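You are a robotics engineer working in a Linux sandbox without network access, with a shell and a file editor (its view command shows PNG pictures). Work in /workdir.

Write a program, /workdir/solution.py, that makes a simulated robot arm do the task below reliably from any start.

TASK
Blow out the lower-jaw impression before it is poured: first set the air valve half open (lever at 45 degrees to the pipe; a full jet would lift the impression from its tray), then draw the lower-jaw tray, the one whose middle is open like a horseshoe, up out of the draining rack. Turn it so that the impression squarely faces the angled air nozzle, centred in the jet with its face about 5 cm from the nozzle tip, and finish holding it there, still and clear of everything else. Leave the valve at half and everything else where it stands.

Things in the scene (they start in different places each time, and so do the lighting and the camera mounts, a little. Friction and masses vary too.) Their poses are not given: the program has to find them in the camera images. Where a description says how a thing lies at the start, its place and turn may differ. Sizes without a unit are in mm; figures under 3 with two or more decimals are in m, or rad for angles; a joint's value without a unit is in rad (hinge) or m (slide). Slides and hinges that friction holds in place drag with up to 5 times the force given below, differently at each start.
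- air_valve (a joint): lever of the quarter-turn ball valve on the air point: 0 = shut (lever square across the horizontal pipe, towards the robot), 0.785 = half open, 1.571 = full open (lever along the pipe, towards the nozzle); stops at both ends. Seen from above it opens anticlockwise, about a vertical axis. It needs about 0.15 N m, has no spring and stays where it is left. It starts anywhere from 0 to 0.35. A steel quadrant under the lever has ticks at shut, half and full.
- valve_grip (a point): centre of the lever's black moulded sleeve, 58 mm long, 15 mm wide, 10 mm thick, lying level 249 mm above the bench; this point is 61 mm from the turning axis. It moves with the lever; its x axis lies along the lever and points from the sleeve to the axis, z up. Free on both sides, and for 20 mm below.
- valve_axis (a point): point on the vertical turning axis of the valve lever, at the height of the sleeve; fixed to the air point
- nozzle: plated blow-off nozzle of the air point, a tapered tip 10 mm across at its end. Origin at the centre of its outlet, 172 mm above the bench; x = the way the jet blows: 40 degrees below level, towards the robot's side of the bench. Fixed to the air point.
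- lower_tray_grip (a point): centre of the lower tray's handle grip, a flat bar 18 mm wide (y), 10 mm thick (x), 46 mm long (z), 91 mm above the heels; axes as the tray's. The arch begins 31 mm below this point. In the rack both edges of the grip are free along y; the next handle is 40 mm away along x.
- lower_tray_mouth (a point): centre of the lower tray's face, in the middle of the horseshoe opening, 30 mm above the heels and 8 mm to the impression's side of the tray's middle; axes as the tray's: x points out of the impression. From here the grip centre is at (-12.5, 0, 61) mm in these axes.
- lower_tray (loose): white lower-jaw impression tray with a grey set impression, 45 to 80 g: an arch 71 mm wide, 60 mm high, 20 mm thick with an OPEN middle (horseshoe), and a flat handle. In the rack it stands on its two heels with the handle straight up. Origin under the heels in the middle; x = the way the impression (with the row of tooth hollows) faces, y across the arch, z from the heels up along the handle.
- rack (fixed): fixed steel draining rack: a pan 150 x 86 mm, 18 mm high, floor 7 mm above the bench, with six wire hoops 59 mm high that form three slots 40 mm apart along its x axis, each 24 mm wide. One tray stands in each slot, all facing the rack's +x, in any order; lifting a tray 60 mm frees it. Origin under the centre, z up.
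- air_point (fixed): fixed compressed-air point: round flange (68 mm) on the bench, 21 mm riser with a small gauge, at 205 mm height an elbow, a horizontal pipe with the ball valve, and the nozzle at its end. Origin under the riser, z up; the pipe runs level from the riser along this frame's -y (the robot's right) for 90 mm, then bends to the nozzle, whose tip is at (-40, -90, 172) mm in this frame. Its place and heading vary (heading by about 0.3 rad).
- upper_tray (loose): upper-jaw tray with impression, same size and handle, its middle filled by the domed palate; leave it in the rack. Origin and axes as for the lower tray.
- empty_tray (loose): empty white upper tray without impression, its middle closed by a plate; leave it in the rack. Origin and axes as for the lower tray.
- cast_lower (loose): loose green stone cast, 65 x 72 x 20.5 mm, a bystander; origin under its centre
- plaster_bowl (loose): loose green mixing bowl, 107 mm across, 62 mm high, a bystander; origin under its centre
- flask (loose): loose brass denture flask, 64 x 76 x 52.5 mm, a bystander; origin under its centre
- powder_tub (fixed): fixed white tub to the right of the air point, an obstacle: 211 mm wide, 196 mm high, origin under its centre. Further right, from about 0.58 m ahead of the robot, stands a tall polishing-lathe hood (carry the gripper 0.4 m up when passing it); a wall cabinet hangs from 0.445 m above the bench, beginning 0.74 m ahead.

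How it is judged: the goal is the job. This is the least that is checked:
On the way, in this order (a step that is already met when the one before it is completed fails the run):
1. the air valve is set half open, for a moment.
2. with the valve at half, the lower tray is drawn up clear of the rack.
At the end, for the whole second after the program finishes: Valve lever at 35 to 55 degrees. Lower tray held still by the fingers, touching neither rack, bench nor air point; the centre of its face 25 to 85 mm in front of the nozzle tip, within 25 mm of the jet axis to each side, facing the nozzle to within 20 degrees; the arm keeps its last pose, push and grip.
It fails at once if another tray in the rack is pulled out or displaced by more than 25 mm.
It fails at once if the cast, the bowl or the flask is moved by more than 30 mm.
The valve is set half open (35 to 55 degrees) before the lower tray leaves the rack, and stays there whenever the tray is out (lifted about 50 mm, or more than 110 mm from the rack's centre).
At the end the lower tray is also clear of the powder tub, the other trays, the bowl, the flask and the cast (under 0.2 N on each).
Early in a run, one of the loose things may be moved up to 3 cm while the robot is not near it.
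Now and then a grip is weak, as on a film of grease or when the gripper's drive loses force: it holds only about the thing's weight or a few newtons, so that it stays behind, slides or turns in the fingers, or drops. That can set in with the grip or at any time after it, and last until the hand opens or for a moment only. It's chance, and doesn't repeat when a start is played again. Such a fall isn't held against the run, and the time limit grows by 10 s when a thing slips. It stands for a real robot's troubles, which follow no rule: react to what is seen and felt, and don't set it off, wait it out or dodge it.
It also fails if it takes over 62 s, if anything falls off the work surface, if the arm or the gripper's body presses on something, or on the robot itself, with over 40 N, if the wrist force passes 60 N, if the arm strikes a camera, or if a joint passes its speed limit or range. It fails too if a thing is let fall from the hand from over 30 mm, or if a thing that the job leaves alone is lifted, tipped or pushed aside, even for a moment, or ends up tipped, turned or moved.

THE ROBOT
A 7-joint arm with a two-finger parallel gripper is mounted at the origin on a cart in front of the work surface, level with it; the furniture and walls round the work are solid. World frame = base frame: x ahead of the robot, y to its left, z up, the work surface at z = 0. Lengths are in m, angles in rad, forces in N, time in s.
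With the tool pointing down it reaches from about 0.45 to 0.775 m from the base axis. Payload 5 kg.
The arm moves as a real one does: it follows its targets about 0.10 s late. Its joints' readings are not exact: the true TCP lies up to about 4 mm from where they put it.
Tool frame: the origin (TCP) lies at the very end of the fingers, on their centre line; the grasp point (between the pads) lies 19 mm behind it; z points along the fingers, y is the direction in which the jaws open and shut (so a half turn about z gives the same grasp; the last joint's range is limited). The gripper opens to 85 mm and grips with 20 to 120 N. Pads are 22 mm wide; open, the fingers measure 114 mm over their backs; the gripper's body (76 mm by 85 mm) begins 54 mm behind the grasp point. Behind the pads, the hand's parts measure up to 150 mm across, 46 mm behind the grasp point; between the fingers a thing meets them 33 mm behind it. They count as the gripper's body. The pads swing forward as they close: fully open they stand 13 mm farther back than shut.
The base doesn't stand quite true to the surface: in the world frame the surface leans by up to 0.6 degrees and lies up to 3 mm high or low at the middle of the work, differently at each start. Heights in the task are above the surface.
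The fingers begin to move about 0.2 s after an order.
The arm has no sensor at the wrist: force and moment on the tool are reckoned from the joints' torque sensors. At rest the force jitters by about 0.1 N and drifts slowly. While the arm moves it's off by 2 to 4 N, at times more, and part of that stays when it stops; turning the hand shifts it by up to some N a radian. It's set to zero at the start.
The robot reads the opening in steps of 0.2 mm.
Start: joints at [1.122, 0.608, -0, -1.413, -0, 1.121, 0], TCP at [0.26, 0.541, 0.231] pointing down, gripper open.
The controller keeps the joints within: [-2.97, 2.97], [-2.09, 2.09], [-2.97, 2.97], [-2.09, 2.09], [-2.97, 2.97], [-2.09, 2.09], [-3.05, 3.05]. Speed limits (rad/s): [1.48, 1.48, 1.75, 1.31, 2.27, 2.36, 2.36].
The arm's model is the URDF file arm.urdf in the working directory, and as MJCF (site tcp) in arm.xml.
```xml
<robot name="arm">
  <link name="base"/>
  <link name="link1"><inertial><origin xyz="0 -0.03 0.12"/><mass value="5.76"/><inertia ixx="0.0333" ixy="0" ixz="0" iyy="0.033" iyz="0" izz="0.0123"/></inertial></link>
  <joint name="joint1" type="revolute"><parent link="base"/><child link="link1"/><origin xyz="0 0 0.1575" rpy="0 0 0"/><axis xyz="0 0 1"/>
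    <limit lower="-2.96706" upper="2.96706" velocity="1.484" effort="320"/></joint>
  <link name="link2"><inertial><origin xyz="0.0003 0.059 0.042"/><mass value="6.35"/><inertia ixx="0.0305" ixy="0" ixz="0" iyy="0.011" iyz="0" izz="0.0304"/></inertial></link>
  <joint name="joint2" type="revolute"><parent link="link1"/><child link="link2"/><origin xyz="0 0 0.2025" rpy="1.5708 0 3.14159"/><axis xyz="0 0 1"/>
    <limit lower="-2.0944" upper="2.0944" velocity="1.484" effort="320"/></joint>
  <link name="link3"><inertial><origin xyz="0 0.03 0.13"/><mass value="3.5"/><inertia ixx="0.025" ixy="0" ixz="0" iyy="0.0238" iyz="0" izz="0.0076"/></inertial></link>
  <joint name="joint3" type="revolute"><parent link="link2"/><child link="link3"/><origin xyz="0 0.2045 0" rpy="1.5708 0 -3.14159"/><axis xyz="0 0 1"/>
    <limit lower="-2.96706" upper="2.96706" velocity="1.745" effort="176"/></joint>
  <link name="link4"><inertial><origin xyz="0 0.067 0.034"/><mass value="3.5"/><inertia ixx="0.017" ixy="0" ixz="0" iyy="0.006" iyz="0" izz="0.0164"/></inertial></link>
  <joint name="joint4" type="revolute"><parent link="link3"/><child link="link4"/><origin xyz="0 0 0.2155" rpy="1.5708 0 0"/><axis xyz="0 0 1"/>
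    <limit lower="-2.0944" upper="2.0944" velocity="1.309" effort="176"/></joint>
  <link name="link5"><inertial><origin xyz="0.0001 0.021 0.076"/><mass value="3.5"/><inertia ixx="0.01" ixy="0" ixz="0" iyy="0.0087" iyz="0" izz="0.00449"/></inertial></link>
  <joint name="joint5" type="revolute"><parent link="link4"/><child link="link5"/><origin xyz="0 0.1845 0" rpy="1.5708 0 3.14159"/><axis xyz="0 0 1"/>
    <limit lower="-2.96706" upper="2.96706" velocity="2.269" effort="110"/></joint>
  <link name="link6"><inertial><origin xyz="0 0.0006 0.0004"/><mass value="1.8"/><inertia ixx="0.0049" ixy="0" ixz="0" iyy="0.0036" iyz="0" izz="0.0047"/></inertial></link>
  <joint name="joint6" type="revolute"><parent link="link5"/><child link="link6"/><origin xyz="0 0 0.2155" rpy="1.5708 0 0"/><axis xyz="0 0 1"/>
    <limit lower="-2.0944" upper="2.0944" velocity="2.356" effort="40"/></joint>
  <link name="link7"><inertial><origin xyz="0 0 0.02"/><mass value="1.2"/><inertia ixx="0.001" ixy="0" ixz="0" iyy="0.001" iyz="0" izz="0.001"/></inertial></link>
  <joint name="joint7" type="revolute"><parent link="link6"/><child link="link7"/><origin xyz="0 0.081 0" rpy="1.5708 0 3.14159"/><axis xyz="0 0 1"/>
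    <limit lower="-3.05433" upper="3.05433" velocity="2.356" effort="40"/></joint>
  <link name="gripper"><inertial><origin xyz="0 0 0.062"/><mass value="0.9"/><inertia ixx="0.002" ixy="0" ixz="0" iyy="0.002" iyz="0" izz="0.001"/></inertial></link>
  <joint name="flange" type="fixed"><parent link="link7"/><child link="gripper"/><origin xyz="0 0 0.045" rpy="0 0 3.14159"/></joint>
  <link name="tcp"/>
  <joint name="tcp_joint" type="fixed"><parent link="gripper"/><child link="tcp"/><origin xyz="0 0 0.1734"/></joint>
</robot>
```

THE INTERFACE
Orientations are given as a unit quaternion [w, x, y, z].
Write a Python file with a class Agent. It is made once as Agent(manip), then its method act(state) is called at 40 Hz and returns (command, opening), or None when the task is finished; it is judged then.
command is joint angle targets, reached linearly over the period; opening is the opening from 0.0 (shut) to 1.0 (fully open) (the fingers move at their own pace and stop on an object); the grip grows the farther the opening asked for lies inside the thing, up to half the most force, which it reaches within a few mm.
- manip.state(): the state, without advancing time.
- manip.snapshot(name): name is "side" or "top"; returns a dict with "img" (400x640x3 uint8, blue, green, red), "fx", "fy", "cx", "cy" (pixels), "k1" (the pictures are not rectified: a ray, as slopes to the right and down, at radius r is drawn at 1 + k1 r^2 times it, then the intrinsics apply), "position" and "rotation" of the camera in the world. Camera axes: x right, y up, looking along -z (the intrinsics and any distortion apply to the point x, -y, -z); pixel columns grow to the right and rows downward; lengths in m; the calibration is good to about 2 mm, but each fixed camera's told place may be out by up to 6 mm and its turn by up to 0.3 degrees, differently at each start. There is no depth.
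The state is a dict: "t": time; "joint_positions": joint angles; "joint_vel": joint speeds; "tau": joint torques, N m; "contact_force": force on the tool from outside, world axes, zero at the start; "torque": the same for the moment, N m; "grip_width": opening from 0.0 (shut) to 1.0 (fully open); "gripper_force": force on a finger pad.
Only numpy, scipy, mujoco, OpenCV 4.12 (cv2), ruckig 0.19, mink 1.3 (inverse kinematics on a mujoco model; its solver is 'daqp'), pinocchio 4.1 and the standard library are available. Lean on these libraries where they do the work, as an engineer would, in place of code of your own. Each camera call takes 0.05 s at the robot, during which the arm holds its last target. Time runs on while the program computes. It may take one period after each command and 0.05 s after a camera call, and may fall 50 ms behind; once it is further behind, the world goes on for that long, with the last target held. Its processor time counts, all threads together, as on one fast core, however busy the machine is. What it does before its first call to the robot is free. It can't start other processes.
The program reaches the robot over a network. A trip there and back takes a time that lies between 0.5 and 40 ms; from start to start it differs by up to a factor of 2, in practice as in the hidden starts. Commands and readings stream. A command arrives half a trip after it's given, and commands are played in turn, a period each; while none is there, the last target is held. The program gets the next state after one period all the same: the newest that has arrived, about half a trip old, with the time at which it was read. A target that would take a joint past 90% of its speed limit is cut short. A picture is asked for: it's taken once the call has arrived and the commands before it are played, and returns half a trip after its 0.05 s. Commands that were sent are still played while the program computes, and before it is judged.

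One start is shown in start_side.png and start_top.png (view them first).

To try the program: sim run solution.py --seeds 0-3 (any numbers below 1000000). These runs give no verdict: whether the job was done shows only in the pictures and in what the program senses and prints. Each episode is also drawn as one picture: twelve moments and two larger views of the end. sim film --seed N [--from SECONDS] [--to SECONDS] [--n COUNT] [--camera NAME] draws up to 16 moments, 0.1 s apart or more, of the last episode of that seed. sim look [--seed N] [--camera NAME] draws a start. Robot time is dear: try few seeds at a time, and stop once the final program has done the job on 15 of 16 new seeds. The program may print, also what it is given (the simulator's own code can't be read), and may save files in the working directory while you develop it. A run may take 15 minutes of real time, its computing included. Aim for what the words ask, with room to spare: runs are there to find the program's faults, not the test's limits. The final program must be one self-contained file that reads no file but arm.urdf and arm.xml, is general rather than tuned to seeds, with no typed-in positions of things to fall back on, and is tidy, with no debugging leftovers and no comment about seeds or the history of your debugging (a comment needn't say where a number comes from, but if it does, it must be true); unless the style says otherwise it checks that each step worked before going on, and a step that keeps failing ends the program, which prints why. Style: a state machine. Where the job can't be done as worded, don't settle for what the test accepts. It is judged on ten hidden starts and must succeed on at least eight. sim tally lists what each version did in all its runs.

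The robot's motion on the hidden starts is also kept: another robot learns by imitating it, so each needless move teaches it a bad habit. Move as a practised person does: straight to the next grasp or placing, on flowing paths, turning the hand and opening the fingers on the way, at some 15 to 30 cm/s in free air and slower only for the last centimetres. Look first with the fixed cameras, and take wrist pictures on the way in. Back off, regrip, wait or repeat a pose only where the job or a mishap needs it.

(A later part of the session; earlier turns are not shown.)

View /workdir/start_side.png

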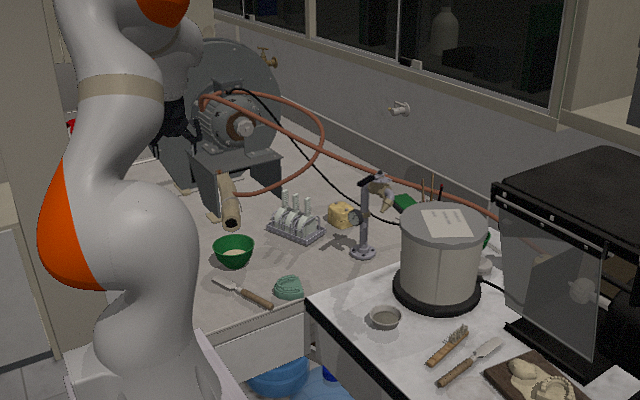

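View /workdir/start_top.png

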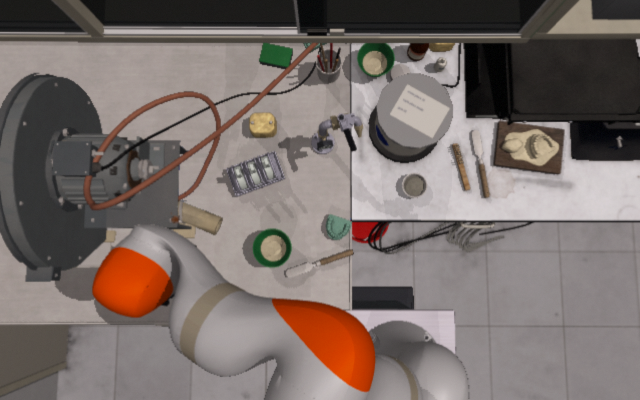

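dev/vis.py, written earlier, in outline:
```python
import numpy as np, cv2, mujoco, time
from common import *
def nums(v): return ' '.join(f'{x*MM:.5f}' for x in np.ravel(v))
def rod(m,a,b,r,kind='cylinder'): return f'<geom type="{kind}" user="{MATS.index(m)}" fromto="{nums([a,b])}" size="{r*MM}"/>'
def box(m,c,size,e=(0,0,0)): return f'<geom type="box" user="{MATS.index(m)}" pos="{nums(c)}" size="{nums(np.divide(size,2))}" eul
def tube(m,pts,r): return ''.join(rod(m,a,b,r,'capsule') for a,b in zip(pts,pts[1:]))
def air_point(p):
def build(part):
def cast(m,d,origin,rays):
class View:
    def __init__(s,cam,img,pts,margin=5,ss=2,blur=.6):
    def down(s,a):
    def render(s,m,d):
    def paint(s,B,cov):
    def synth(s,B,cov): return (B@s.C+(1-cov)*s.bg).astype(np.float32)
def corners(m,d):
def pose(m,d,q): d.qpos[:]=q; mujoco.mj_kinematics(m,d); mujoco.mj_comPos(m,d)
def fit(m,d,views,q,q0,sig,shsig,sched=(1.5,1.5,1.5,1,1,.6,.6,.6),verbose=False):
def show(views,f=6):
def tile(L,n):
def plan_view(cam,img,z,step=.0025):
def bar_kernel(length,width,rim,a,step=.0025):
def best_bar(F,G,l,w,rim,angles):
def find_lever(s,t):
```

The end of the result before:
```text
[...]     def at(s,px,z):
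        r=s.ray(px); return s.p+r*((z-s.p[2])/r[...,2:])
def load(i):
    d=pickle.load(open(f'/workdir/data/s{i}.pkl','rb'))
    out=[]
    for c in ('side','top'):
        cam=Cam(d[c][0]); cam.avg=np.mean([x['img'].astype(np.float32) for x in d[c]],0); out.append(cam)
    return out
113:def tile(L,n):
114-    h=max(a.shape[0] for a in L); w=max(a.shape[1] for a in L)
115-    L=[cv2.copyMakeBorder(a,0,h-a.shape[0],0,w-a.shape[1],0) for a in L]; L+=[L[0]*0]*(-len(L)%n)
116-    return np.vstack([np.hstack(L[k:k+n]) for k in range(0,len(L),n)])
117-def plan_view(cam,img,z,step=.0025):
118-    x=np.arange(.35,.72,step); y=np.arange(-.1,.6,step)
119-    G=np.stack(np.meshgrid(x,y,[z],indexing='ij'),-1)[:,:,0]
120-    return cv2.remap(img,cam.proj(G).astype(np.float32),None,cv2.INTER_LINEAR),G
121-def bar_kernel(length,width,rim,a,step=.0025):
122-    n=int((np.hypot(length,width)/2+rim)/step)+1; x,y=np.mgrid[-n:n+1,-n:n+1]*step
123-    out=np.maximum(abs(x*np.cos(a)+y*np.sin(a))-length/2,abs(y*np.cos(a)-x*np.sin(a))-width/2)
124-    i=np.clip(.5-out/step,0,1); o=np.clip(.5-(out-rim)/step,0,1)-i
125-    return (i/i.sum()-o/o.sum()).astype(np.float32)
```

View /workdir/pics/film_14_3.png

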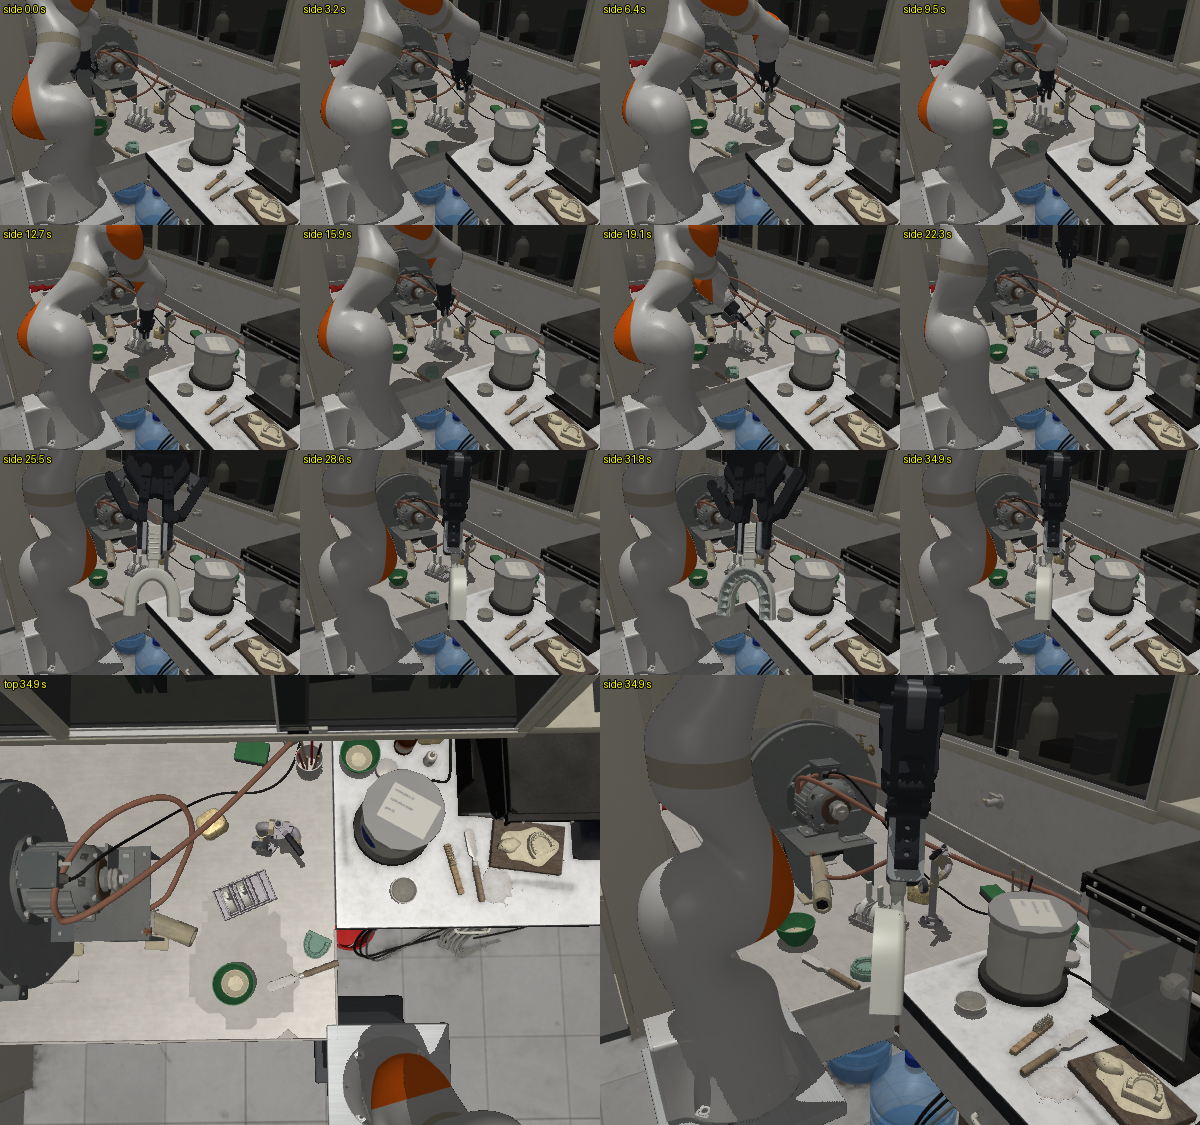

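```bash
cd /workdir && export OMP_NUM_THREADS=1 && cat > dev/g.py <<'E'
import sys,os,pickle,time
os.environ['OMP_NUM_THREADS']='1'; os.environ['OPENBLAS_NUM_THREADS']='1'; os.chdir('/workdir')
sys.path[:0]=['/workdir','/workdir/dev']
import numpy as np, cv2, solution as S
from vis import tile
from multiprocessing import Pool
np.set_printoptions(precision=3,suppress=True,linewidth=220)
def pics(i):
    d=pickle.load(open(f'/workdir/data/s{i}.pkl','rb')); return S.Picture('side',d['side'][:2]),S.Picture('top',d['top'][:1])
def show(views,f=5):
    return [np.clip(cv2.resize(np.hstack([v.image,v.likeness]).astype(np.float32)*250/np.percentile(v.image,99),None,fx=f,fy=f,interpolation=cv2.INTER_CUBIC),0,255).astype(np.uint8) for v in views]
E
cat > dev/v1.py <<'E'
from g import *
F=pickle.load(open('dev/fits.pkl','rb')); R=S.Rack()
def go(i):
    P=pics(i); t=time.process_time(); q,a,sh=S.finish(S.find_air_point(*P)); t1=time.process_time(); S.finish(R.find(P,sh)); t2=time.process_time()
    f=F[i]; ref=S.ORDERS[int(np.argmax(f['scores']))]
    return i,q,R.quality,np.abs(a-f['air']).max(),np.abs(R.q-f['rack'])[:3].max(),R.order.index('lower')==ref.index('lower'),R.lead,t1-t,t2-t1
r=np.array(Pool(4).map(go,range(165),1)); print(r.min(0),r.max(0),np.median(r,0),sep='\n'); print(r[(r[:,5]==0)|(r[:,6]<40)|(r[:,3]>.03)|(r[:,4]>.02)])
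E
python dev/v1.py
cat > dev/v2.py <<'E'
from g import *
L=[]
for i in (49,3,65,25):
    s,t=pics(i)
    for P in (s,t):
        im=P.image.astype(np.uint8).copy(); im=cv2.resize(im,None,fx=2,fy=2)
        a=np.linspace(0,6.29,40)
        for r,z in ((.105,0),(.105,.196),(.085,.196)):
            cv2.polylines(im,[(P.project(np.c_[.66+r*np.cos(a),-.02+r*np.sin(a),z+0*a])*2+.5).astype(np.int32)],False,(0,0,255),1)
        c=(P.project(np.array([.63,.08,.1]))*2).astype(int); L.append(im[max(c[1]-190,0):c[1]+190,c[0]-190:c[0]+190])
cv2.imwrite('/tmp/a.png',tile(L,4))
E
python dev/v2.py
```

View /tmp/a.png

```text
[ 0.     0.302  0.214  0.     0.     1.    13.322  0.654  2.308]
[164.      0.615   0.713   0.003   0.002   1.    688.738   1.239   3.616]
[ 82.      0.504   0.603   0.001   0.      1.    138.275   0.728   2.522]
[[ 30.      0.452   0.537   0.002   0.001   1.     17.312   0.683   2.556]
 [ 56.      0.492   0.583   0.      0.001   1.     13.322   0.714   2.515]
 [ 74.      0.5     0.465   0.      0.      1.     18.582   0.707   3.042]
 [ 90.      0.464   0.214   0.001   0.001   1.     25.594   0.848   3.162]
 [132.      0.394   0.352   0.001   0.      1.     21.408   0.865   3.074]
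 [159.      0.421   0.603   0.001   0.002   1.     37.838   1.239   2.593]]
```

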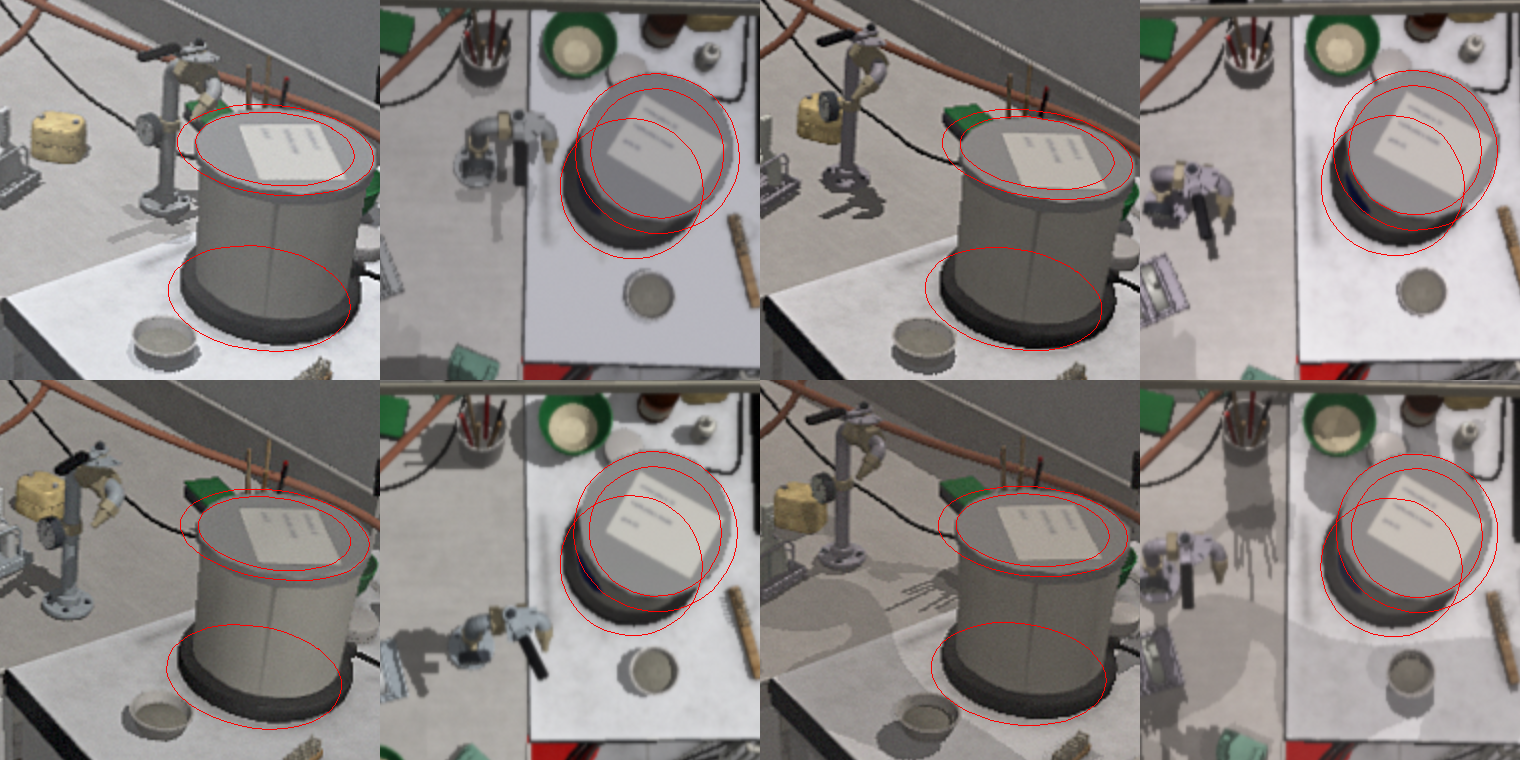

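```bash
cd /workdir && export OMP_NUM_THREADS=1 && cat > dev/sdf.py <<'E'
import numpy as np, mujoco, solution as S, itertools
G=mujoco.mjtGeom
def surface(model,step=.005):
    P=[]
    for g in range(model.m.ngeom):
        t,s=model.m.geom_type[g],model.m.geom_size[g]
        if t==G.mjGEOM_BOX:
            p=np.stack(np.meshgrid(*[np.linspace(-a,a,int(2*a/step)+2) for a in s]),-1).reshape(-1,3); p=p[(np.abs(np.abs(p)-s)<1e-9).sum(1)>=2]
        elif t==G.mjGEOM_MESH:
            m=model.m; i=m.geom_dataid[g]; p=m.mesh_vert[m.mesh_vertadr[i]:m.mesh_vertadr[i]+m.mesh_vertnum[i]]
        else:
            a=np.linspace(0,2*np.pi,int(2*np.pi*s[0]/step/1.5)+6); p=np.array([(s[0]*np.cos(b),s[0]*np.sin(b),z) for b in a for z in np.linspace(-s[1],s[1],int(s[1]/step/2)+2)])
        P.append(p@model.d.geom_xmat[g].reshape(3,3).T+model.d.geom_xpos[g])
    return np.vstack(P)
def dist(model,P,geoms):
    best=1.
    for g in geoms:
        t,s=model.m.geom_type[g],model.m.geom_size[g]; p=(P-model.d.geom_xpos[g])@model.d.geom_xmat[g].reshape(3,3)
        if t==G.mjGEOM_CAPSULE: d=np.sqrt(p[:,0]**2+p[:,1]**2+(np.abs(p[:,2])-s[1]).clip(0)**2)-s[0]
        else:
            e=np.abs(p)-s if t==G.mjGEOM_BOX else np.c_[np.hypot(p[:,0],p[:,1])-s[0],np.abs(p[:,2])-s[1]]
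            d=np.linalg.norm(e.clip(0),axis=1)+e.max(1).clip(None,0)
        best=min(best,d.min())
    return best
WRIST=S.rod('steel',(0,0,-240),(0,0,-175),52)+S.rod('steel',(0,0,-350),(0,0,-250),70)
_h={}
def hand_points(w):
    w=round(w/4)*4
    if w not in _h: _h[w]=surface(S.Model(S.body(S.hand_shape(w)+WRIST)),.007)
    return _h[w]
TRAY=surface(S.Model(S.body(S.tray_shape('lower'))))
FIXED=S.rod('steel',(672,-27,0),(672,-27,196),105.5)+S.box('steel',(940,200,745),(400,1000,600))+S.box('steel',(500,200,-10),(600,900,20))
def world(f,slot):
    q=f['rack']; R=S.pose((*q[:2],0),S.turn('z',q[2]))
    rack=S.box('steel',(0,0,30),(150,86,60))+''.join(S.box('steel',(x,0,33),(22,72,68))+S.box('white',(x-4.5,0,90),(10,18,62)) for k,x in enumerate(S.SLOTS) if k!=slot)
    return S.Model(S.air_point_shape()+S.body(rack,R)+S.body(FIXED),(*f['air'][:3],.785))
def gaps(m,hand,w,tray=None):
    P=hand_points(w)
    if tray is not None: P=np.vstack([P,TRAY@tray[:3,:3].T+tray[:3,3]])
    P=P@hand[:3,:3].T+hand[:3,3]; b=m.m.geom_bodyid
    return np.array([dist(m,P,np.nonzero(b==k)[0]) for k in (1,2,3,4)])
E
cat > dev/v3.py <<'E'
from g import *
import sdf
F=pickle.load(open('dev/fits.pkl','rb')); F=[dict(air=f['air'],rack=f['rack']) for f in F]; pickle.dump(F,open('dev/lay.pkl','wb'))
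IH=np.linalg.inv(S.handle_grasp()); out=[]
def wd(h): return np.linalg.norm((h@(0,0,-.2994,1))[:3]-(0,0,.36))
for i,f in enumerate(F):
    m=sdf.world(f,0); A=m.frame(1)
    for roll in range(0,80,2):
        g=S.in_jet(A,np.radians(roll))@np.linalg.inv(IH)
        if wd(g)>.44: break
    out.append([i,*f['air'][:3],roll,*sdf.gaps(m,g,17,IH)*1e3])
out=np.array(out); print(out.min(0),out.max(0),np.median(out,0),sep='\n')
for k in (5,6,7,8): print(out[np.argsort(out[:,k])[:6]])
E
python dev/v3.py; python dev/fake.py
```

```text
[ 0.     0.541  0.181 -0.166  4.    40.326 73.752 60.307 -4.32 ]
[164.      0.689   0.35    0.315  52.     48.692  86.06  177.311 103.655]
[ 82.      0.626   0.24    0.088  28.     48.692  83.086 137.996  69.122]
[[ 34.      0.626   0.35   -0.096   4.     40.326  73.752  65.232 103.655]
 [  3.      0.633   0.31   -0.166   6.     41.167  73.963  60.307 102.873]
 [ 33.      0.658   0.277  -0.113   8.     42.089  74.289 110.692  98.21 ]
 [ 22.      0.653   0.308  -0.055   8.     42.089  74.289  78.524 102.121]
 [151.      0.656   0.282  -0.11    8.     42.089  74.289 119.349 102.121]
 [158.      0.649   0.281  -0.096  10.     43.088  74.728 109.132 101.402]]
[[ 34.      0.626   0.35   -0.096   4.     40.326  73.752  65.232 103.655]
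 [  3.      0.633   0.31   -0.166   6.     41.167  73.963  60.307 102.873]
 [151.      0.656   0.282  -0.11    8.     42.089  74.289 119.349 102.121]
 [ 33.      0.658   0.277  -0.113   8.     42.089  74.289 110.692  98.21 ]
 [ 22.      0.653   0.308  -0.055   8.     42.089  74.289  78.524 102.121]
 [158.      0.649   0.281  -0.096  10.     43.088  74.728 109.132 101.402]]
[[  3.      0.633   0.31   -0.166   6.     41.167  73.963  60.307 102.873]
 [ 25.      0.633   0.326   0.034  12.     44.158  75.279  60.551 100.715]
 [ 34.      0.626   0.35   -0.096   4.     40.326  73.752  65.232 103.655]
 [ 22.      0.653   0.308  -0.055   8.     42.089  74.289  78.524 102.121]
 [149.      0.631   0.321   0.186  20.     47.914  78.526  90.95   98.311]
 [157.      0.627   0.31   -0.108  10.     43.088  74.728  93.523 101.402]]
[[ 76.      0.664   0.214   0.262  32.     48.692  85.23  173.058  -4.32 ]
 [ 39.      0.664   0.218   0.238  32.     48.692  85.23  155.344   1.709]
 [ 49.      0.689   0.208   0.032  18.     47.735  77.566 175.061   4.499]
 [ 97.      0.684   0.215   0.101  20.     47.914  78.526 166.149   5.282]
 [ 92.      0.66    0.221   0.222  30.     48.692  84.111 143.914   7.589]
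 [110.      0.671   0.228   0.235  28.     48.692  83.086 155.766   8.674]]
48 gaps: air point, lever, rack, fixed
look           t 0.02 speed 0.00 err 0.0 lim 0.68 [1000. 1000. 1000. 1000.] [(np.int64(3), 0), (np.int64(3), 0), (np.int64(3), 0), (np.int64(3), 0)]
reach_lever    t 2.19 speed 0.45 err 0.0 lim 0.20 [47.  0. 60. 60.] [(np.int64(65), 0), (np.int64(25), 0), (np.int64(3), 0), (np.int64(3), 0)]
grip_lever     t 0.69 speed 0.15 err 0.0 lim 0.24 [  0. -19.  60.  57.] [(np.int64(15), 0), (np.int64(104), 0), (np.int64(3), 0), (np.int64(126), 0)]
turn_lever     t 0.92 speed 0.66 err 0.0 lim 0.25 [  0. -20.  60.  39.] [(np.int64(15), 0), (np.int64(70), 0), (np.int64(3), 0), (np.int64(49), 0)]
check_lever    t 0.43 speed 0.02 err 0.0 lim 0.31 [ 0. -2. 60. 38.] [(np.int64(3), 0), (np.int64(161), 0), (np.int64(3), 0), (np.int64(49), 0)]
reach_rack     t 1.20 speed 0.51 err 0.1 lim 0.30 [ 0.  0. 60. 40.] [(np.int64(70), 0), (np.int64(3), 0), (np.int64(3), 0), (np.int64(49), 0)]
reach_handle   t 0.93 speed 0.52 err 0.1 lim 0.55 [38. 40. 26. 60.] [(np.int64(25), 0), (np.int64(100), 0), (np.int64(15), 2), (np.int64(3), 0)]
grip_handle    t 0.73 speed 0.12 err 0.0 lim 0.58 [23. 57.  0. 60.] [(np.int64(34), 0), (np.int64(3), 0), (np.int64(34), 0), (np.int64(3), 0)]
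draw_tray      t 0.85 speed 0.18 err 0.0 lim 0.58 [ 30.  57. -17.   0.] [(np.int64(34), 0), (np.int64(3), 0), (np.int64(161), 2), (np.int64(3), 0)]
present_tray   t 2.49 speed 0.85 err 10.8 lim 0.03 [ 0. 60. -1. -3.] [(np.int64(65), 2), (np.int64(3), 0), (np.int64(25), 2), (np.int64(49), 0)]
check_tray     t 0.73 speed 0.31 err 0.0 lim 0.08 [45. 60. 48. -7.] [(np.int64(161), 0), (np.int64(3), 0), (np.int64(3), 2), (np.int64(49), 0)]
```

```bash
cd /workdir && export OMP_NUM_THREADS=1 && cat > dev/v4.py <<'E'
from g import *
import sdf
F=pickle.load(open('dev/lay.pkl','rb')); IH=np.linalg.inv(S.handle_grasp()); arm=S.Arm()
def wd(h): return np.linalg.norm((h@(0,0,-.2994,1))[:3]-(0,0,.36))
def carry(i,slot,par,verbose=False):
    f=F[i]; m=sdf.world(f,slot); A=m.frame(1); q=f['rack']
    start=S.pose((*q[:2],0),S.turn('z',q[2]))@S.pose((S.SLOTS[slot]*1e-3,0,.007))@S.handle_grasp()
    q=np.array([.65,.7,0,-1.4,0,1.,0])
    for _ in range(60): q=arm.step(q,start)
    for roll in range(par['roll'],80,2):
        g=S.in_jet(A,np.radians(roll))@np.linalg.inv(IH)
        if wd(g)>par['wd']: break
    top=S.moved(start,par['lift']*S.UP); via=S.moved(g,A[:3,:3]@(par['x'],par['y'],par['z']))
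    a,b=np.linalg.norm(via[:3,3]-top[:3,3]),np.linalg.norm(via[:3,3]-g[:3,3])
    via[:3,:3]=S.between(top,g,par['share'] or a/(a+b))[:3,:3]
    P=S.Path(start); P.go((S.moved(start,.02*S.UP),S.SLOW),(top,S.BRISK),(via,S.FAST),(g,S.BRISK)); k=0; G=np.ones(4); sp=np.zeros(7); err=0; lim=9
    while not P.still:
        P.advance(); q2=arm.step(q,P.hand); sp=np.maximum(sp,abs(q2-q)/.025/arm.SPEEDS); q=q2; k+=1; h=arm.hand(q); err=max(err,np.linalg.norm(h[:3,3]-P.hand[:3,3])); lim=min(lim,2.09-abs(q[3]))
        if k>36 and k%4==0:
            gg=sdf.gaps(m,h,17,IH); G=np.minimum(G,gg)
            if verbose: print(k,q,h[:3,3],gg*1e3)
    return np.r_[i,slot,roll,k*.025,G*1e3,err*1e3,lim,sp]
def job(a): return carry(*a)
A=np.array([f['air'] for f in F]); Rk=np.array([f['rack'][:3] for f in F]); key=np.c_[A[:,:3],A[:,0]+A[:,1],A[:,0]-A[:,1],np.linalg.norm(A[:,:2]-Rk[:,:2],axis=1),A[:,0]-Rk[:,0],A[:,0]-.1*A[:,2],Rk[:,2]-A[:,2]]
ids=sorted(set(np.argsort(key,0)[[0,1,2,-3,-2,-1]].ravel()))
base=dict(roll=25,wd=.445,lift=.135,x=-.03,y=.07,z=.045,share=0)
if __name__=='__main__':
    pool=Pool(4)
    for ch in eval(sys.argv[1]):
        R=np.array(pool.map(job,[(i,s,{**base,**ch}) for i in ids for s in (0,2)],1))
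        print(ch,'T %.2f'%R[:,3].mean(),'gaps',R[:,4:8].min(0).round(),[tuple(map(int,R[k,:2])) for k in R[:,4:7].argmin(0)],'err %.1f lim %.2f'%(R[:,8].max(),R[:,9].min()),R[:,10:].max(0).round(2),R[R[:,10:].max(1).argmax(),:2])
E
time python dev/v4.py "[{},dict(x=0),dict(x=-.015,y=.09),dict(x=-.015,y=.06,z=.06),dict(roll=35),dict(x=-.015,share=.7),dict(x=-.015,share=.5)]"; cd dev; python -c "
from v4 import *
carry(65,2,base,True);carry(34,2,base,True)"
```

```text
{} T 3.19 gaps [17. 72. -3.  4.] [(100, 0), (3, 0), (3, 2)] err 18.0 lim 0.03 [0.85 0.56 0.85 0.85 0.85 0.52 0.85] [103.   0.]
{'x': 0} T 3.19 gaps [ 9. 58.  5.  4.] [(36, 0), (34, 0), (34, 2)] err 7.8 lim 0.03 [0.85 0.54 0.85 0.83 0.85 0.54 0.85] [25.  0.]
{'x': -0.015, 'y': 0.09} T 3.19 gaps [15. 69. -4.  4.] [(36, 0), (22, 0), (34, 2)] err 11.4 lim 0.03 [0.85 0.52 0.85 0.85 0.85 0.53 0.85] [36.  0.]
{'x': -0.015, 'y': 0.06, 'z': 0.06} T 3.19 gaps [17. 61. 10.  4.] [(36, 0), (3, 0), (3, 2)] err 13.9 lim 0.03 [0.85 0.6  0.85 0.85 0.85 0.52 0.85] [103.   0.]
{'roll': 35} T 3.23 gaps [17. 78. -5.  5.] [(100, 0), (129, 2), (25, 2)] err 18.0 lim 0.03 [0.85 0.56 0.85 0.85 0.73 0.52 0.85] [103.   0.]
{'x': -0.015, 'share': 0.7} T 3.19 gaps [15. 75.  8.  4.] [(100, 0), (129, 0), (3, 2)] err 9.1 lim 0.03 [0.85 0.51 0.85 0.85 0.85 0.49 0.85] [103.   0.]
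{'x': -0.015, 'share': 0.5} T 3.18 gaps [13. 75.  1.  4.] [(103, 0), (129, 2), (25, 2)] err 18.9 lim 0.03 [0.85 0.53 0.85 0.85 0.85 0.56 0.85] [162.   2.]
40 [ 0.72   0.721 -0.001 -1.287 -0.006  1.125 -1.061] [0.484 0.422 0.207] [182.135 225.625  31.694 131.296]
44 [ 0.725  0.679 -0.004 -1.341 -0.025  1.089 -1.002] [0.48  0.413 0.214] [175.839 222.065  27.921 137.75 ]
48 [ 0.734  0.625 -0.009 -1.433 -0.063  1.013 -0.898] [0.475 0.4   0.215] [162.829 212.089  21.808 137.118]
52 [ 0.747  0.573 -0.015 -1.529 -0.117  0.931 -0.766] [0.469 0.384 0.214] [145.177 197.471  21.62  134.531]
56 [ 0.763  0.527 -0.02  -1.618 -0.185  0.859 -0.616] [0.463 0.369 0.213] [126.817 182.812  22.473 132.118]
60 [ 0.783  0.487 -0.025 -1.698 -0.268  0.799 -0.448] [0.457 0.354 0.212] [108.547 169.883  23.236 129.996]
64 [ 0.805  0.454 -0.03  -1.771 -0.366  0.752 -0.26 ] [0.451 0.338 0.211] [ 90.587 159.139  25.054 128.186]
68 [ 0.836  0.427 -0.044 -1.838 -0.47   0.719 -0.059] [0.445 0.323 0.209] [ 72.998 149.061  30.912 126.707]
72 [ 0.89   0.407 -0.081 -1.897 -0.567  0.699  0.141] [0.439 0.308 0.208] [ 56.173 135.735  40.48  125.574]
76 [ 0.955  0.394 -0.129 -1.948 -0.659  0.692  0.342] [0.433 0.293 0.207] [ 41.511 123.954  50.843 124.79 ]
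80 [ 1.017  0.389 -0.172 -1.993 -0.746  0.701  0.542] [0.427 0.278 0.206] [ 32.232 113.925  62.716 124.349]
84 [ 1.056  0.39  -0.186 -2.032 -0.833  0.728  0.743] [0.422 0.263 0.205] [ 31.674 105.555  75.259 124.25 ]
88 [ 1.054  0.394 -0.154 -2.063 -0.919  0.777  0.942] [0.416 0.248 0.204] [ 32.473  98.233  84.523 124.452]
92 [ 1.042  0.416 -0.116 -2.064 -0.96   0.851  1.1  ] [0.413 0.237 0.203] [ 37.159  93.097  94.846 125.269]
96 [ 1.033  0.445 -0.089 -2.064 -0.993  0.915  1.25 ] [0.411 0.224 0.201] [ 39.699  87.144 106.193 124.582]
100 [ 1.02   0.484 -0.071 -2.064 -1.03   0.962  1.398] [0.413 0.211 0.195] [ 36.734  85.053 117.861 120.765]
104 [ 1.     0.528 -0.058 -2.064 -1.07   0.996  1.545] [0.418 0.196 0.186] [ 30.217  81.108 131.288 114.735]
108 [ 0.978  0.573 -0.048 -2.064 -1.105  1.026  1.686] [0.422 0.181 0.178] [ 30.44   79.411 143.721 108.579]
112 [ 0.952  0.626 -0.039 -2.04  -1.116  1.066  1.8  ] [0.429 0.168 0.169] [ 37.766  80.134 135.572 102.739]
116 [ 0.928  0.673 -0.033 -2.012 -1.118  1.103  1.889] [0.435 0.157 0.162] [ 44.1    82.75  127.638  97.756]
120 [ 0.91   0.7   -0.026 -1.994 -1.118  1.125  1.939] [0.439 0.15  0.157] [ 48.473  85.289 124.293  94.901]
124 [ 0.901  0.707 -0.019 -1.989 -1.12   1.134  1.954] [0.44  0.148 0.156] [ 48.69   86.033 123.57   94.135]
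40 [ 0.744  0.737 -0.    -1.258 -0.003  1.138 -1.23 ] [0.478 0.439 0.207] [106.905 163.68   33.054 131.41 ]
44 [ 0.745  0.707 -0.003 -1.291 -0.012  1.112 -1.173] [0.478 0.435 0.214] [102.336 159.498  32.464 138.183]
48 [ 0.748  0.671 -0.007 -1.352 -0.03   1.049 -1.074] [0.479 0.427 0.215] [ 93.693 151.968  28.117 137.975]
52 [ 0.753  0.637 -0.012 -1.418 -0.059  0.978 -0.956] [0.479 0.419 0.215] [ 84.024 144.207  24.352 135.802]
56 [ 0.76   0.606 -0.016 -1.479 -0.096  0.912 -0.826] [0.48  0.411 0.214] [ 74.928 137.289  19.437 133.762]
60 [ 0.77   0.579 -0.021 -1.535 -0.144  0.851 -0.685] [0.48  0.403 0.213] [ 66.796 129.76   15.782 131.939]
64 [ 0.782  0.556 -0.025 -1.586 -0.203  0.798 -0.53 ] [0.481 0.395 0.212] [ 59.667 123.434  14.173 130.35 ]
68 [ 0.796  0.537 -0.029 -1.632 -0.273  0.753 -0.362] [0.481 0.387 0.211] [ 54.02  117.681  13.436 129.007]
72 [ 0.812  0.522 -0.034 -1.672 -0.353  0.719 -0.182] [0.482 0.379 0.21 ] [ 49.463 112.518   9.414 127.918]
76 [ 0.828  0.513 -0.038 -1.707 -0.44   0.697  0.007] [0.482 0.371 0.209] [ 44.117 107.834   8.88  126.952]
80 [ 0.845  0.509 -0.041 -1.735 -0.531  0.686  0.199] [0.483 0.364 0.207] [ 40.483 103.139   9.968 125.378]
84 [ 0.86   0.514 -0.042 -1.755 -0.619  0.685  0.389] [0.485 0.356 0.204] [ 38.312  98.78    6.503 122.687]
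88 [ 0.873  0.524 -0.042 -1.769 -0.702  0.695  0.574] [0.487 0.35  0.2  ] [ 38.389  94.367   0.635 119.374]
92 [ 0.885  0.539 -0.041 -1.778 -0.777  0.714  0.753] [0.489 0.343 0.196] [ 40.676  90.288   1.04  116.157]
96 [ 0.895  0.558 -0.039 -1.78  -0.84   0.743  0.921] [0.491 0.336 0.192] [ 42.171  87.715  10.109 113.163]
100 [ 0.904  0.579 -0.036 -1.778 -0.889  0.778  1.078] [0.493 0.33  0.187] [ 38.542  84.396  16.477 110.378]
104 [ 0.911  0.603 -0.033 -1.77  -0.926  0.819  1.223] [0.496 0.323 0.183] [ 35.217  81.55   24.216 107.787]
108 [ 0.916  0.63  -0.03  -1.756 -0.951  0.863  1.356] [0.498 0.316 0.179] [ 35.039  79.885  31.304 105.371]
112 [ 0.918  0.658 -0.027 -1.738 -0.965  0.91   1.479] [0.5   0.31  0.175] [ 32.576  79.339  39.915 103.107]
116 [ 0.919  0.688 -0.024 -1.716 -0.969  0.957  1.593] [0.502 0.303 0.171] [ 35.511  79.364  47.949 100.969]
120 [ 0.917  0.717 -0.021 -1.691 -0.967  1.002  1.694] [0.504 0.297 0.167] [42.456 80.168 56.338 99.011]
124 [ 0.913  0.738 -0.018 -1.67  -0.963  1.036  1.764] [0.505 0.293 0.164] [46.436 81.169 58.058 97.627]
128 [ 0.909  0.746 -0.014 -1.662 -0.962  1.05   1.792] [0.506 0.291 0.163] [48.271 81.342 58.731 97.071]
132 [ 0.906  0.748 -0.01  -1.66  -0.964  1.054  1.797] [0.506 0.29  0.163] [48.518 81.317 58.551 97.001]

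real	0m53.184s
user	3m22.399s
sys	0m0.440s
```

```bash
cd /workdir && export OMP_NUM_THREADS=1 && python - <<'E'
s=open('dev/v4.py').read()
s=s.replace("""    a,b=np.linalg.norm(via[:3,3]-top[:3,3]),np.linalg.norm(via[:3,3]-g[:3,3])
    via[:3,:3]=S.between(top,g,par['share'] or a/(a+b))[:3,:3]
""","""    via[2,3]=top[2,3]+par['z']
    dy=f['rack'][2]-f['air'][2]
    via[:3,:3]=A[:3,:3]@S.turn('y',-S.JET_SLOPE*par['a'])@S.turn('x',-np.radians(roll)*par['b'])@S.turn('z',dy*(1-par['share']))@S.POINTING_DOWN
    S.Path.TURN_RATE=par['rate']
""").replace("base=dict(roll=25,wd=.445,lift=.135,x=-.03,y=.07,z=.045,share=0)","base=dict(roll=25,wd=.44,lift=.14,x=-.015,y=.06,z=0,share=.7,a=.4,b=.5,rate=1.15)").replace("k>36 and k%4==0","k>36 and k%5==0")
open('dev/v4.py','w').write(s)
E
time python dev/v4.py "[{},dict(a=.25),dict(a=.25,b=.7),dict(share=.85),dict(share=.6),dict(x=-.025),dict(x=-.025,y=.04),dict(x=-.015,y=.04,a=.5,b=.7,share=.8),dict(x=-.015,y=.03,a=.6,b=.8,share=.85,z=-.01),dict(rate=1)]"
```

```text
{} T 3.27 gaps [20. 72.  8.  4.] [(50, 0), (139, 0), (3, 2)] err 2.5 lim 0.04 [0.85 0.72 0.85 0.75 0.85 0.44 0.85] [128.   2.]
{'a': 0.25} T 3.32 gaps [20. 71.  6.  4.] [(50, 0), (70, 2), (3, 2)] err 3.2 lim 0.06 [0.85 0.67 0.85 0.69 0.85 0.43 0.85] [128.   2.]
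{'a': 0.25, 'b': 0.7} T 3.34 gaps [20. 70.  8.  4.] [(50, 0), (139, 0), (3, 2)] err 2.7 lim 0.08 [0.85 0.57 0.85 0.64 0.85 0.44 0.85] [128.   0.]
{'share': 0.85} T 3.34 gaps [19. 73. 11.  4.] [(50, 0), (128, 2), (3, 2)] err 4.5 lim 0.06 [0.85 0.72 0.85 0.68 0.85 0.48 0.85] [128.   0.]
{'share': 0.6} T 3.25 gaps [20. 71.  9.  4.] [(50, 0), (139, 0), (3, 2)] err 1.3 lim 0.03 [0.85 0.63 0.85 0.8  0.85 0.42 0.85] [128.   0.]
{'x': -0.025} T 3.27 gaps [23. 74.  7.  4.] [(50, 0), (139, 0), (3, 2)] err 2.4 lim 0.03 [0.85 0.74 0.85 0.77 0.85 0.43 0.85] [128.   2.]
{'x': -0.025, 'y': 0.04} T 3.27 gaps [19. 69. 15.  4.] [(50, 0), (139, 2), (3, 2)] err 3.0 lim 0.03 [0.85 0.76 0.85 0.79 0.85 0.45 0.85] [128.   2.]
{'x': -0.015, 'y': 0.04, 'a': 0.5, 'b': 0.7, 'share': 0.8} T 3.30 gaps [18. 60. 19.  4.] [(139, 0), (139, 0), (3, 2)] err 3.5 lim 0.07 [0.85 0.63 0.85 0.71 0.85 0.45 0.85] [72.  2.]
{'x': -0.015, 'y': 0.03, 'a': 0.6, 'b': 0.8, 'share': 0.85, 'z': -0.01} T 3.30 gaps [13. 58. 11.  4.] [(36, 0), (139, 0), (3, 2)] err 3.5 lim 0.08 [0.85 0.55 0.85 0.73 0.85 0.41 0.85] [155.   2.]
{'rate': 1} T 3.58 gaps [20. 72.  9.  4.] [(50, 0), (139, 0), (3, 2)] err 1.1 lim 0.04 [0.85 0.55 0.85 0.67 0.85 0.41 0.85] [155.   0.]

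real	1m8.498s
user	4m23.464s
sys	0m0.509s
```

```bash
cd /workdir && export OMP_NUM_THREADS=1 && python - <<'E'
s=open('dev/v4.py').read()
s=s.replace("    q=np.array([.65,.7,0,-1.4,0,1.,0])","    arm.elbow.set_cost(np.array(par['cost'])); arm.elbow.gain=.1; arm.elbow.set_target(np.zeros(7))\n    q=np.array([.65,.7,0,-1.4,0,1.,0])")
s=s.replace("    P=S.Path(start);","    arm.elbow.set_target(np.array([0,0,par['q3'],0,0,0,0.])); arm.elbow.gain=par['gain']; q0=q\n    P=S.Path(start);")
s=s.replace("x=-.015,y=.06,z=0,share=.7,a=.4,b=.5,rate=1.15","x=-.018,y=.04,z=0,share=.8,a=.5,b=.7,rate=1.15,q3=0,gain=.1,cost=[0,0,3e-3,0,0,0,0]").replace("lim,sp]","lim,sp,q]").replace("R[:,10:].max(0).round(2),R[R[:,10:].max(1).argmax(),:2]","R[:,10:17].max(0).round(2),np.median(R[:,10:17],0).round(2),np.median(R[:,17:],0).round(2)")
open('dev/v4.py','w').write(s)
E
time python dev/v4.py "[{},dict(q3=.4,gain=.03),dict(q3=-.4,gain=.03),dict(q3=-.8,gain=.02),dict(q3=.8,gain=.02),dict(gain=.01,cost=[0,0,1e-3,0,1e-3,0,1e-3]),dict(gain=.01,cost=[0,0,1e-4,0,0,0,0])]"
```

```text
{} T 3.30 gaps [19. 61. 19.  4.] [(50, 0), (139, 0), (3, 2)] err 3.4 lim 0.07 [0.85 0.64 0.85 0.72 0.85 0.44 0.85] [0.29 0.34 0.19 0.47 0.45 0.23 0.85] [ 0.84  0.64 -0.03 -1.99 -1.19  0.93  1.87]
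{'q3': 0.4, 'gain': 0.03} T 3.30 gaps [19. 61. 19.  4.] [(50, 0), (139, 0), (3, 2)] err 5.0 lim 0.07 [0.85 0.46 0.85 0.72 0.82 0.41 0.85] [0.15 0.3  0.21 0.47 0.46 0.21 0.85] [ 0.58  0.65  0.32 -1.99 -1.33  1.1   1.93]
{'q3': -0.4, 'gain': 0.03} T 3.30 gaps [19. 61. 19.  4.] [(50, 0), (139, 0), (3, 2)] err 0.3 lim 0.07 [0.72 0.68 0.74 0.72 0.51 0.48 0.85] [0.26 0.39 0.22 0.47 0.41 0.25 0.85] [ 1.21  0.73 -0.49 -1.99 -0.86  0.73  1.68]
{'q3': -0.8, 'gain': 0.02} T 3.30 gaps [19. 61. 19.  4.] [(50, 0), (139, 0), (3, 2)] err 0.2 lim 0.07 [0.39 0.63 0.37 0.72 0.38 0.49 0.85] [0.25 0.45 0.29 0.47 0.28 0.29 0.79] [ 1.43  0.86 -0.86 -1.99 -0.43  0.59  1.38]
{'q3': 0.8, 'gain': 0.02} T 3.30 gaps [19. 61. 19.  4.] [(50, 0), (139, 0), (3, 2)] err 4.6 lim 0.07 [0.85 0.5  0.85 0.72 0.68 0.38 0.85] [0.2  0.29 0.28 0.47 0.46 0.22 0.82] [ 0.33  0.72  0.62 -1.99 -1.45  1.27  1.97]
{'gain': 0.01, 'cost': [0, 0, 0.001, 0, 0.001, 0, 0.001]} T 3.30 gaps [19. 61. 19.  4.] [(50, 0), (139, 0), (3, 2)] err 0.5 lim 0.07 [0.83 0.79 0.85 0.72 0.28 0.5  0.81] [0.56 0.56 0.5  0.47 0.21 0.27 0.7 ] [ 1.38  0.83 -0.8  -1.99 -0.56  0.61  1.44]
{'gain': 0.01, 'cost': [0, 0, 0.0001, 0, 0, 0, 0]} T 3.30 gaps [19. 61. 19.  4.] [(50, 0), (139, 0), (3, 2)] err 2.1 lim 0.07 [0.85 0.77 0.85 0.72 0.41 0.47 0.85] [0.44 0.4  0.38 0.47 0.33 0.24 0.82] [ 1.17  0.73 -0.5  -1.99 -0.89  0.72  1.71]

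real	0m46.258s
user	2m57.149s
sys	0m0.432s
```

```bash
cd /workdir && export OMP_NUM_THREADS=1 && time python dev/v4.py "[dict(rate=1),dict(rate=.9),dict(rate=1,cost=[0,0,.1,0,0,0,0]),dict(rate=1,cost=[0,0,.1,0,0,0,0],q3=-.5,gain=.02),dict(rate=1.05,cost=[0,0,.1,0,0,0,0],q3=-.7,gain=.015)]"
```

```text
{'rate': 1} T 3.60 gaps [19. 61. 19.  4.] [(50, 0), (139, 0), (3, 2)] err 1.7 lim 0.07 [0.85 0.52 0.85 0.64 0.85 0.38 0.85] [0.11 0.27 0.04 0.42 0.41 0.2  0.78] [ 0.81  0.64 -0.01 -1.99 -1.2   0.94  1.89]
{'rate': 0.9} T 3.86 gaps [19. 61. 19.  4.] [(50, 0), (139, 0), (3, 2)] err 0.7 lim 0.07 [0.85 0.45 0.85 0.59 0.85 0.35 0.85] [0.09 0.23 0.03 0.38 0.37 0.18 0.7 ] [ 0.79  0.64 -0.01 -1.99 -1.2   0.94  1.89]
{'rate': 1, 'cost': [0, 0, 0.1, 0, 0, 0, 0]} T 3.60 gaps [19. 61. 19.  4.] [(50, 0), (139, 0), (3, 2)] err 5.4 lim 0.07 [0.54 0.39 0.53 0.64 0.85 0.27 0.85] [0.1  0.24 0.02 0.42 0.41 0.19 0.78] [ 0.77  0.64 -0.   -1.99 -1.2   0.95  1.9 ]
{'rate': 1, 'cost': [0, 0, 0.1, 0, 0, 0, 0], 'q3': -0.5, 'gain': 0.02} T 3.60 gaps [19. 61. 19.  4.] [(50, 0), (139, 0), (3, 2)] err 1.5 lim 0.07 [0.66 0.54 0.67 0.64 0.77 0.36 0.85] [0.17 0.31 0.23 0.42 0.39 0.22 0.79] [ 1.19  0.71 -0.48 -1.99 -0.93  0.74  1.73]
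{'rate': 1.05, 'cost': [0, 0, 0.1, 0, 0, 0, 0], 'q3': -0.7, 'gain': 0.015} T 3.49 gaps [19. 61. 19.  4.] [(50, 0), (139, 0), (3, 2)] err 1.0 lim 0.07 [0.58 0.61 0.59 0.67 0.75 0.39 0.85] [0.19 0.36 0.24 0.44 0.38 0.24 0.81] [ 1.29  0.76 -0.63 -1.99 -0.78  0.68  1.63]

real	0m45.827s
user	2m53.278s
sys	0m0.481s
```

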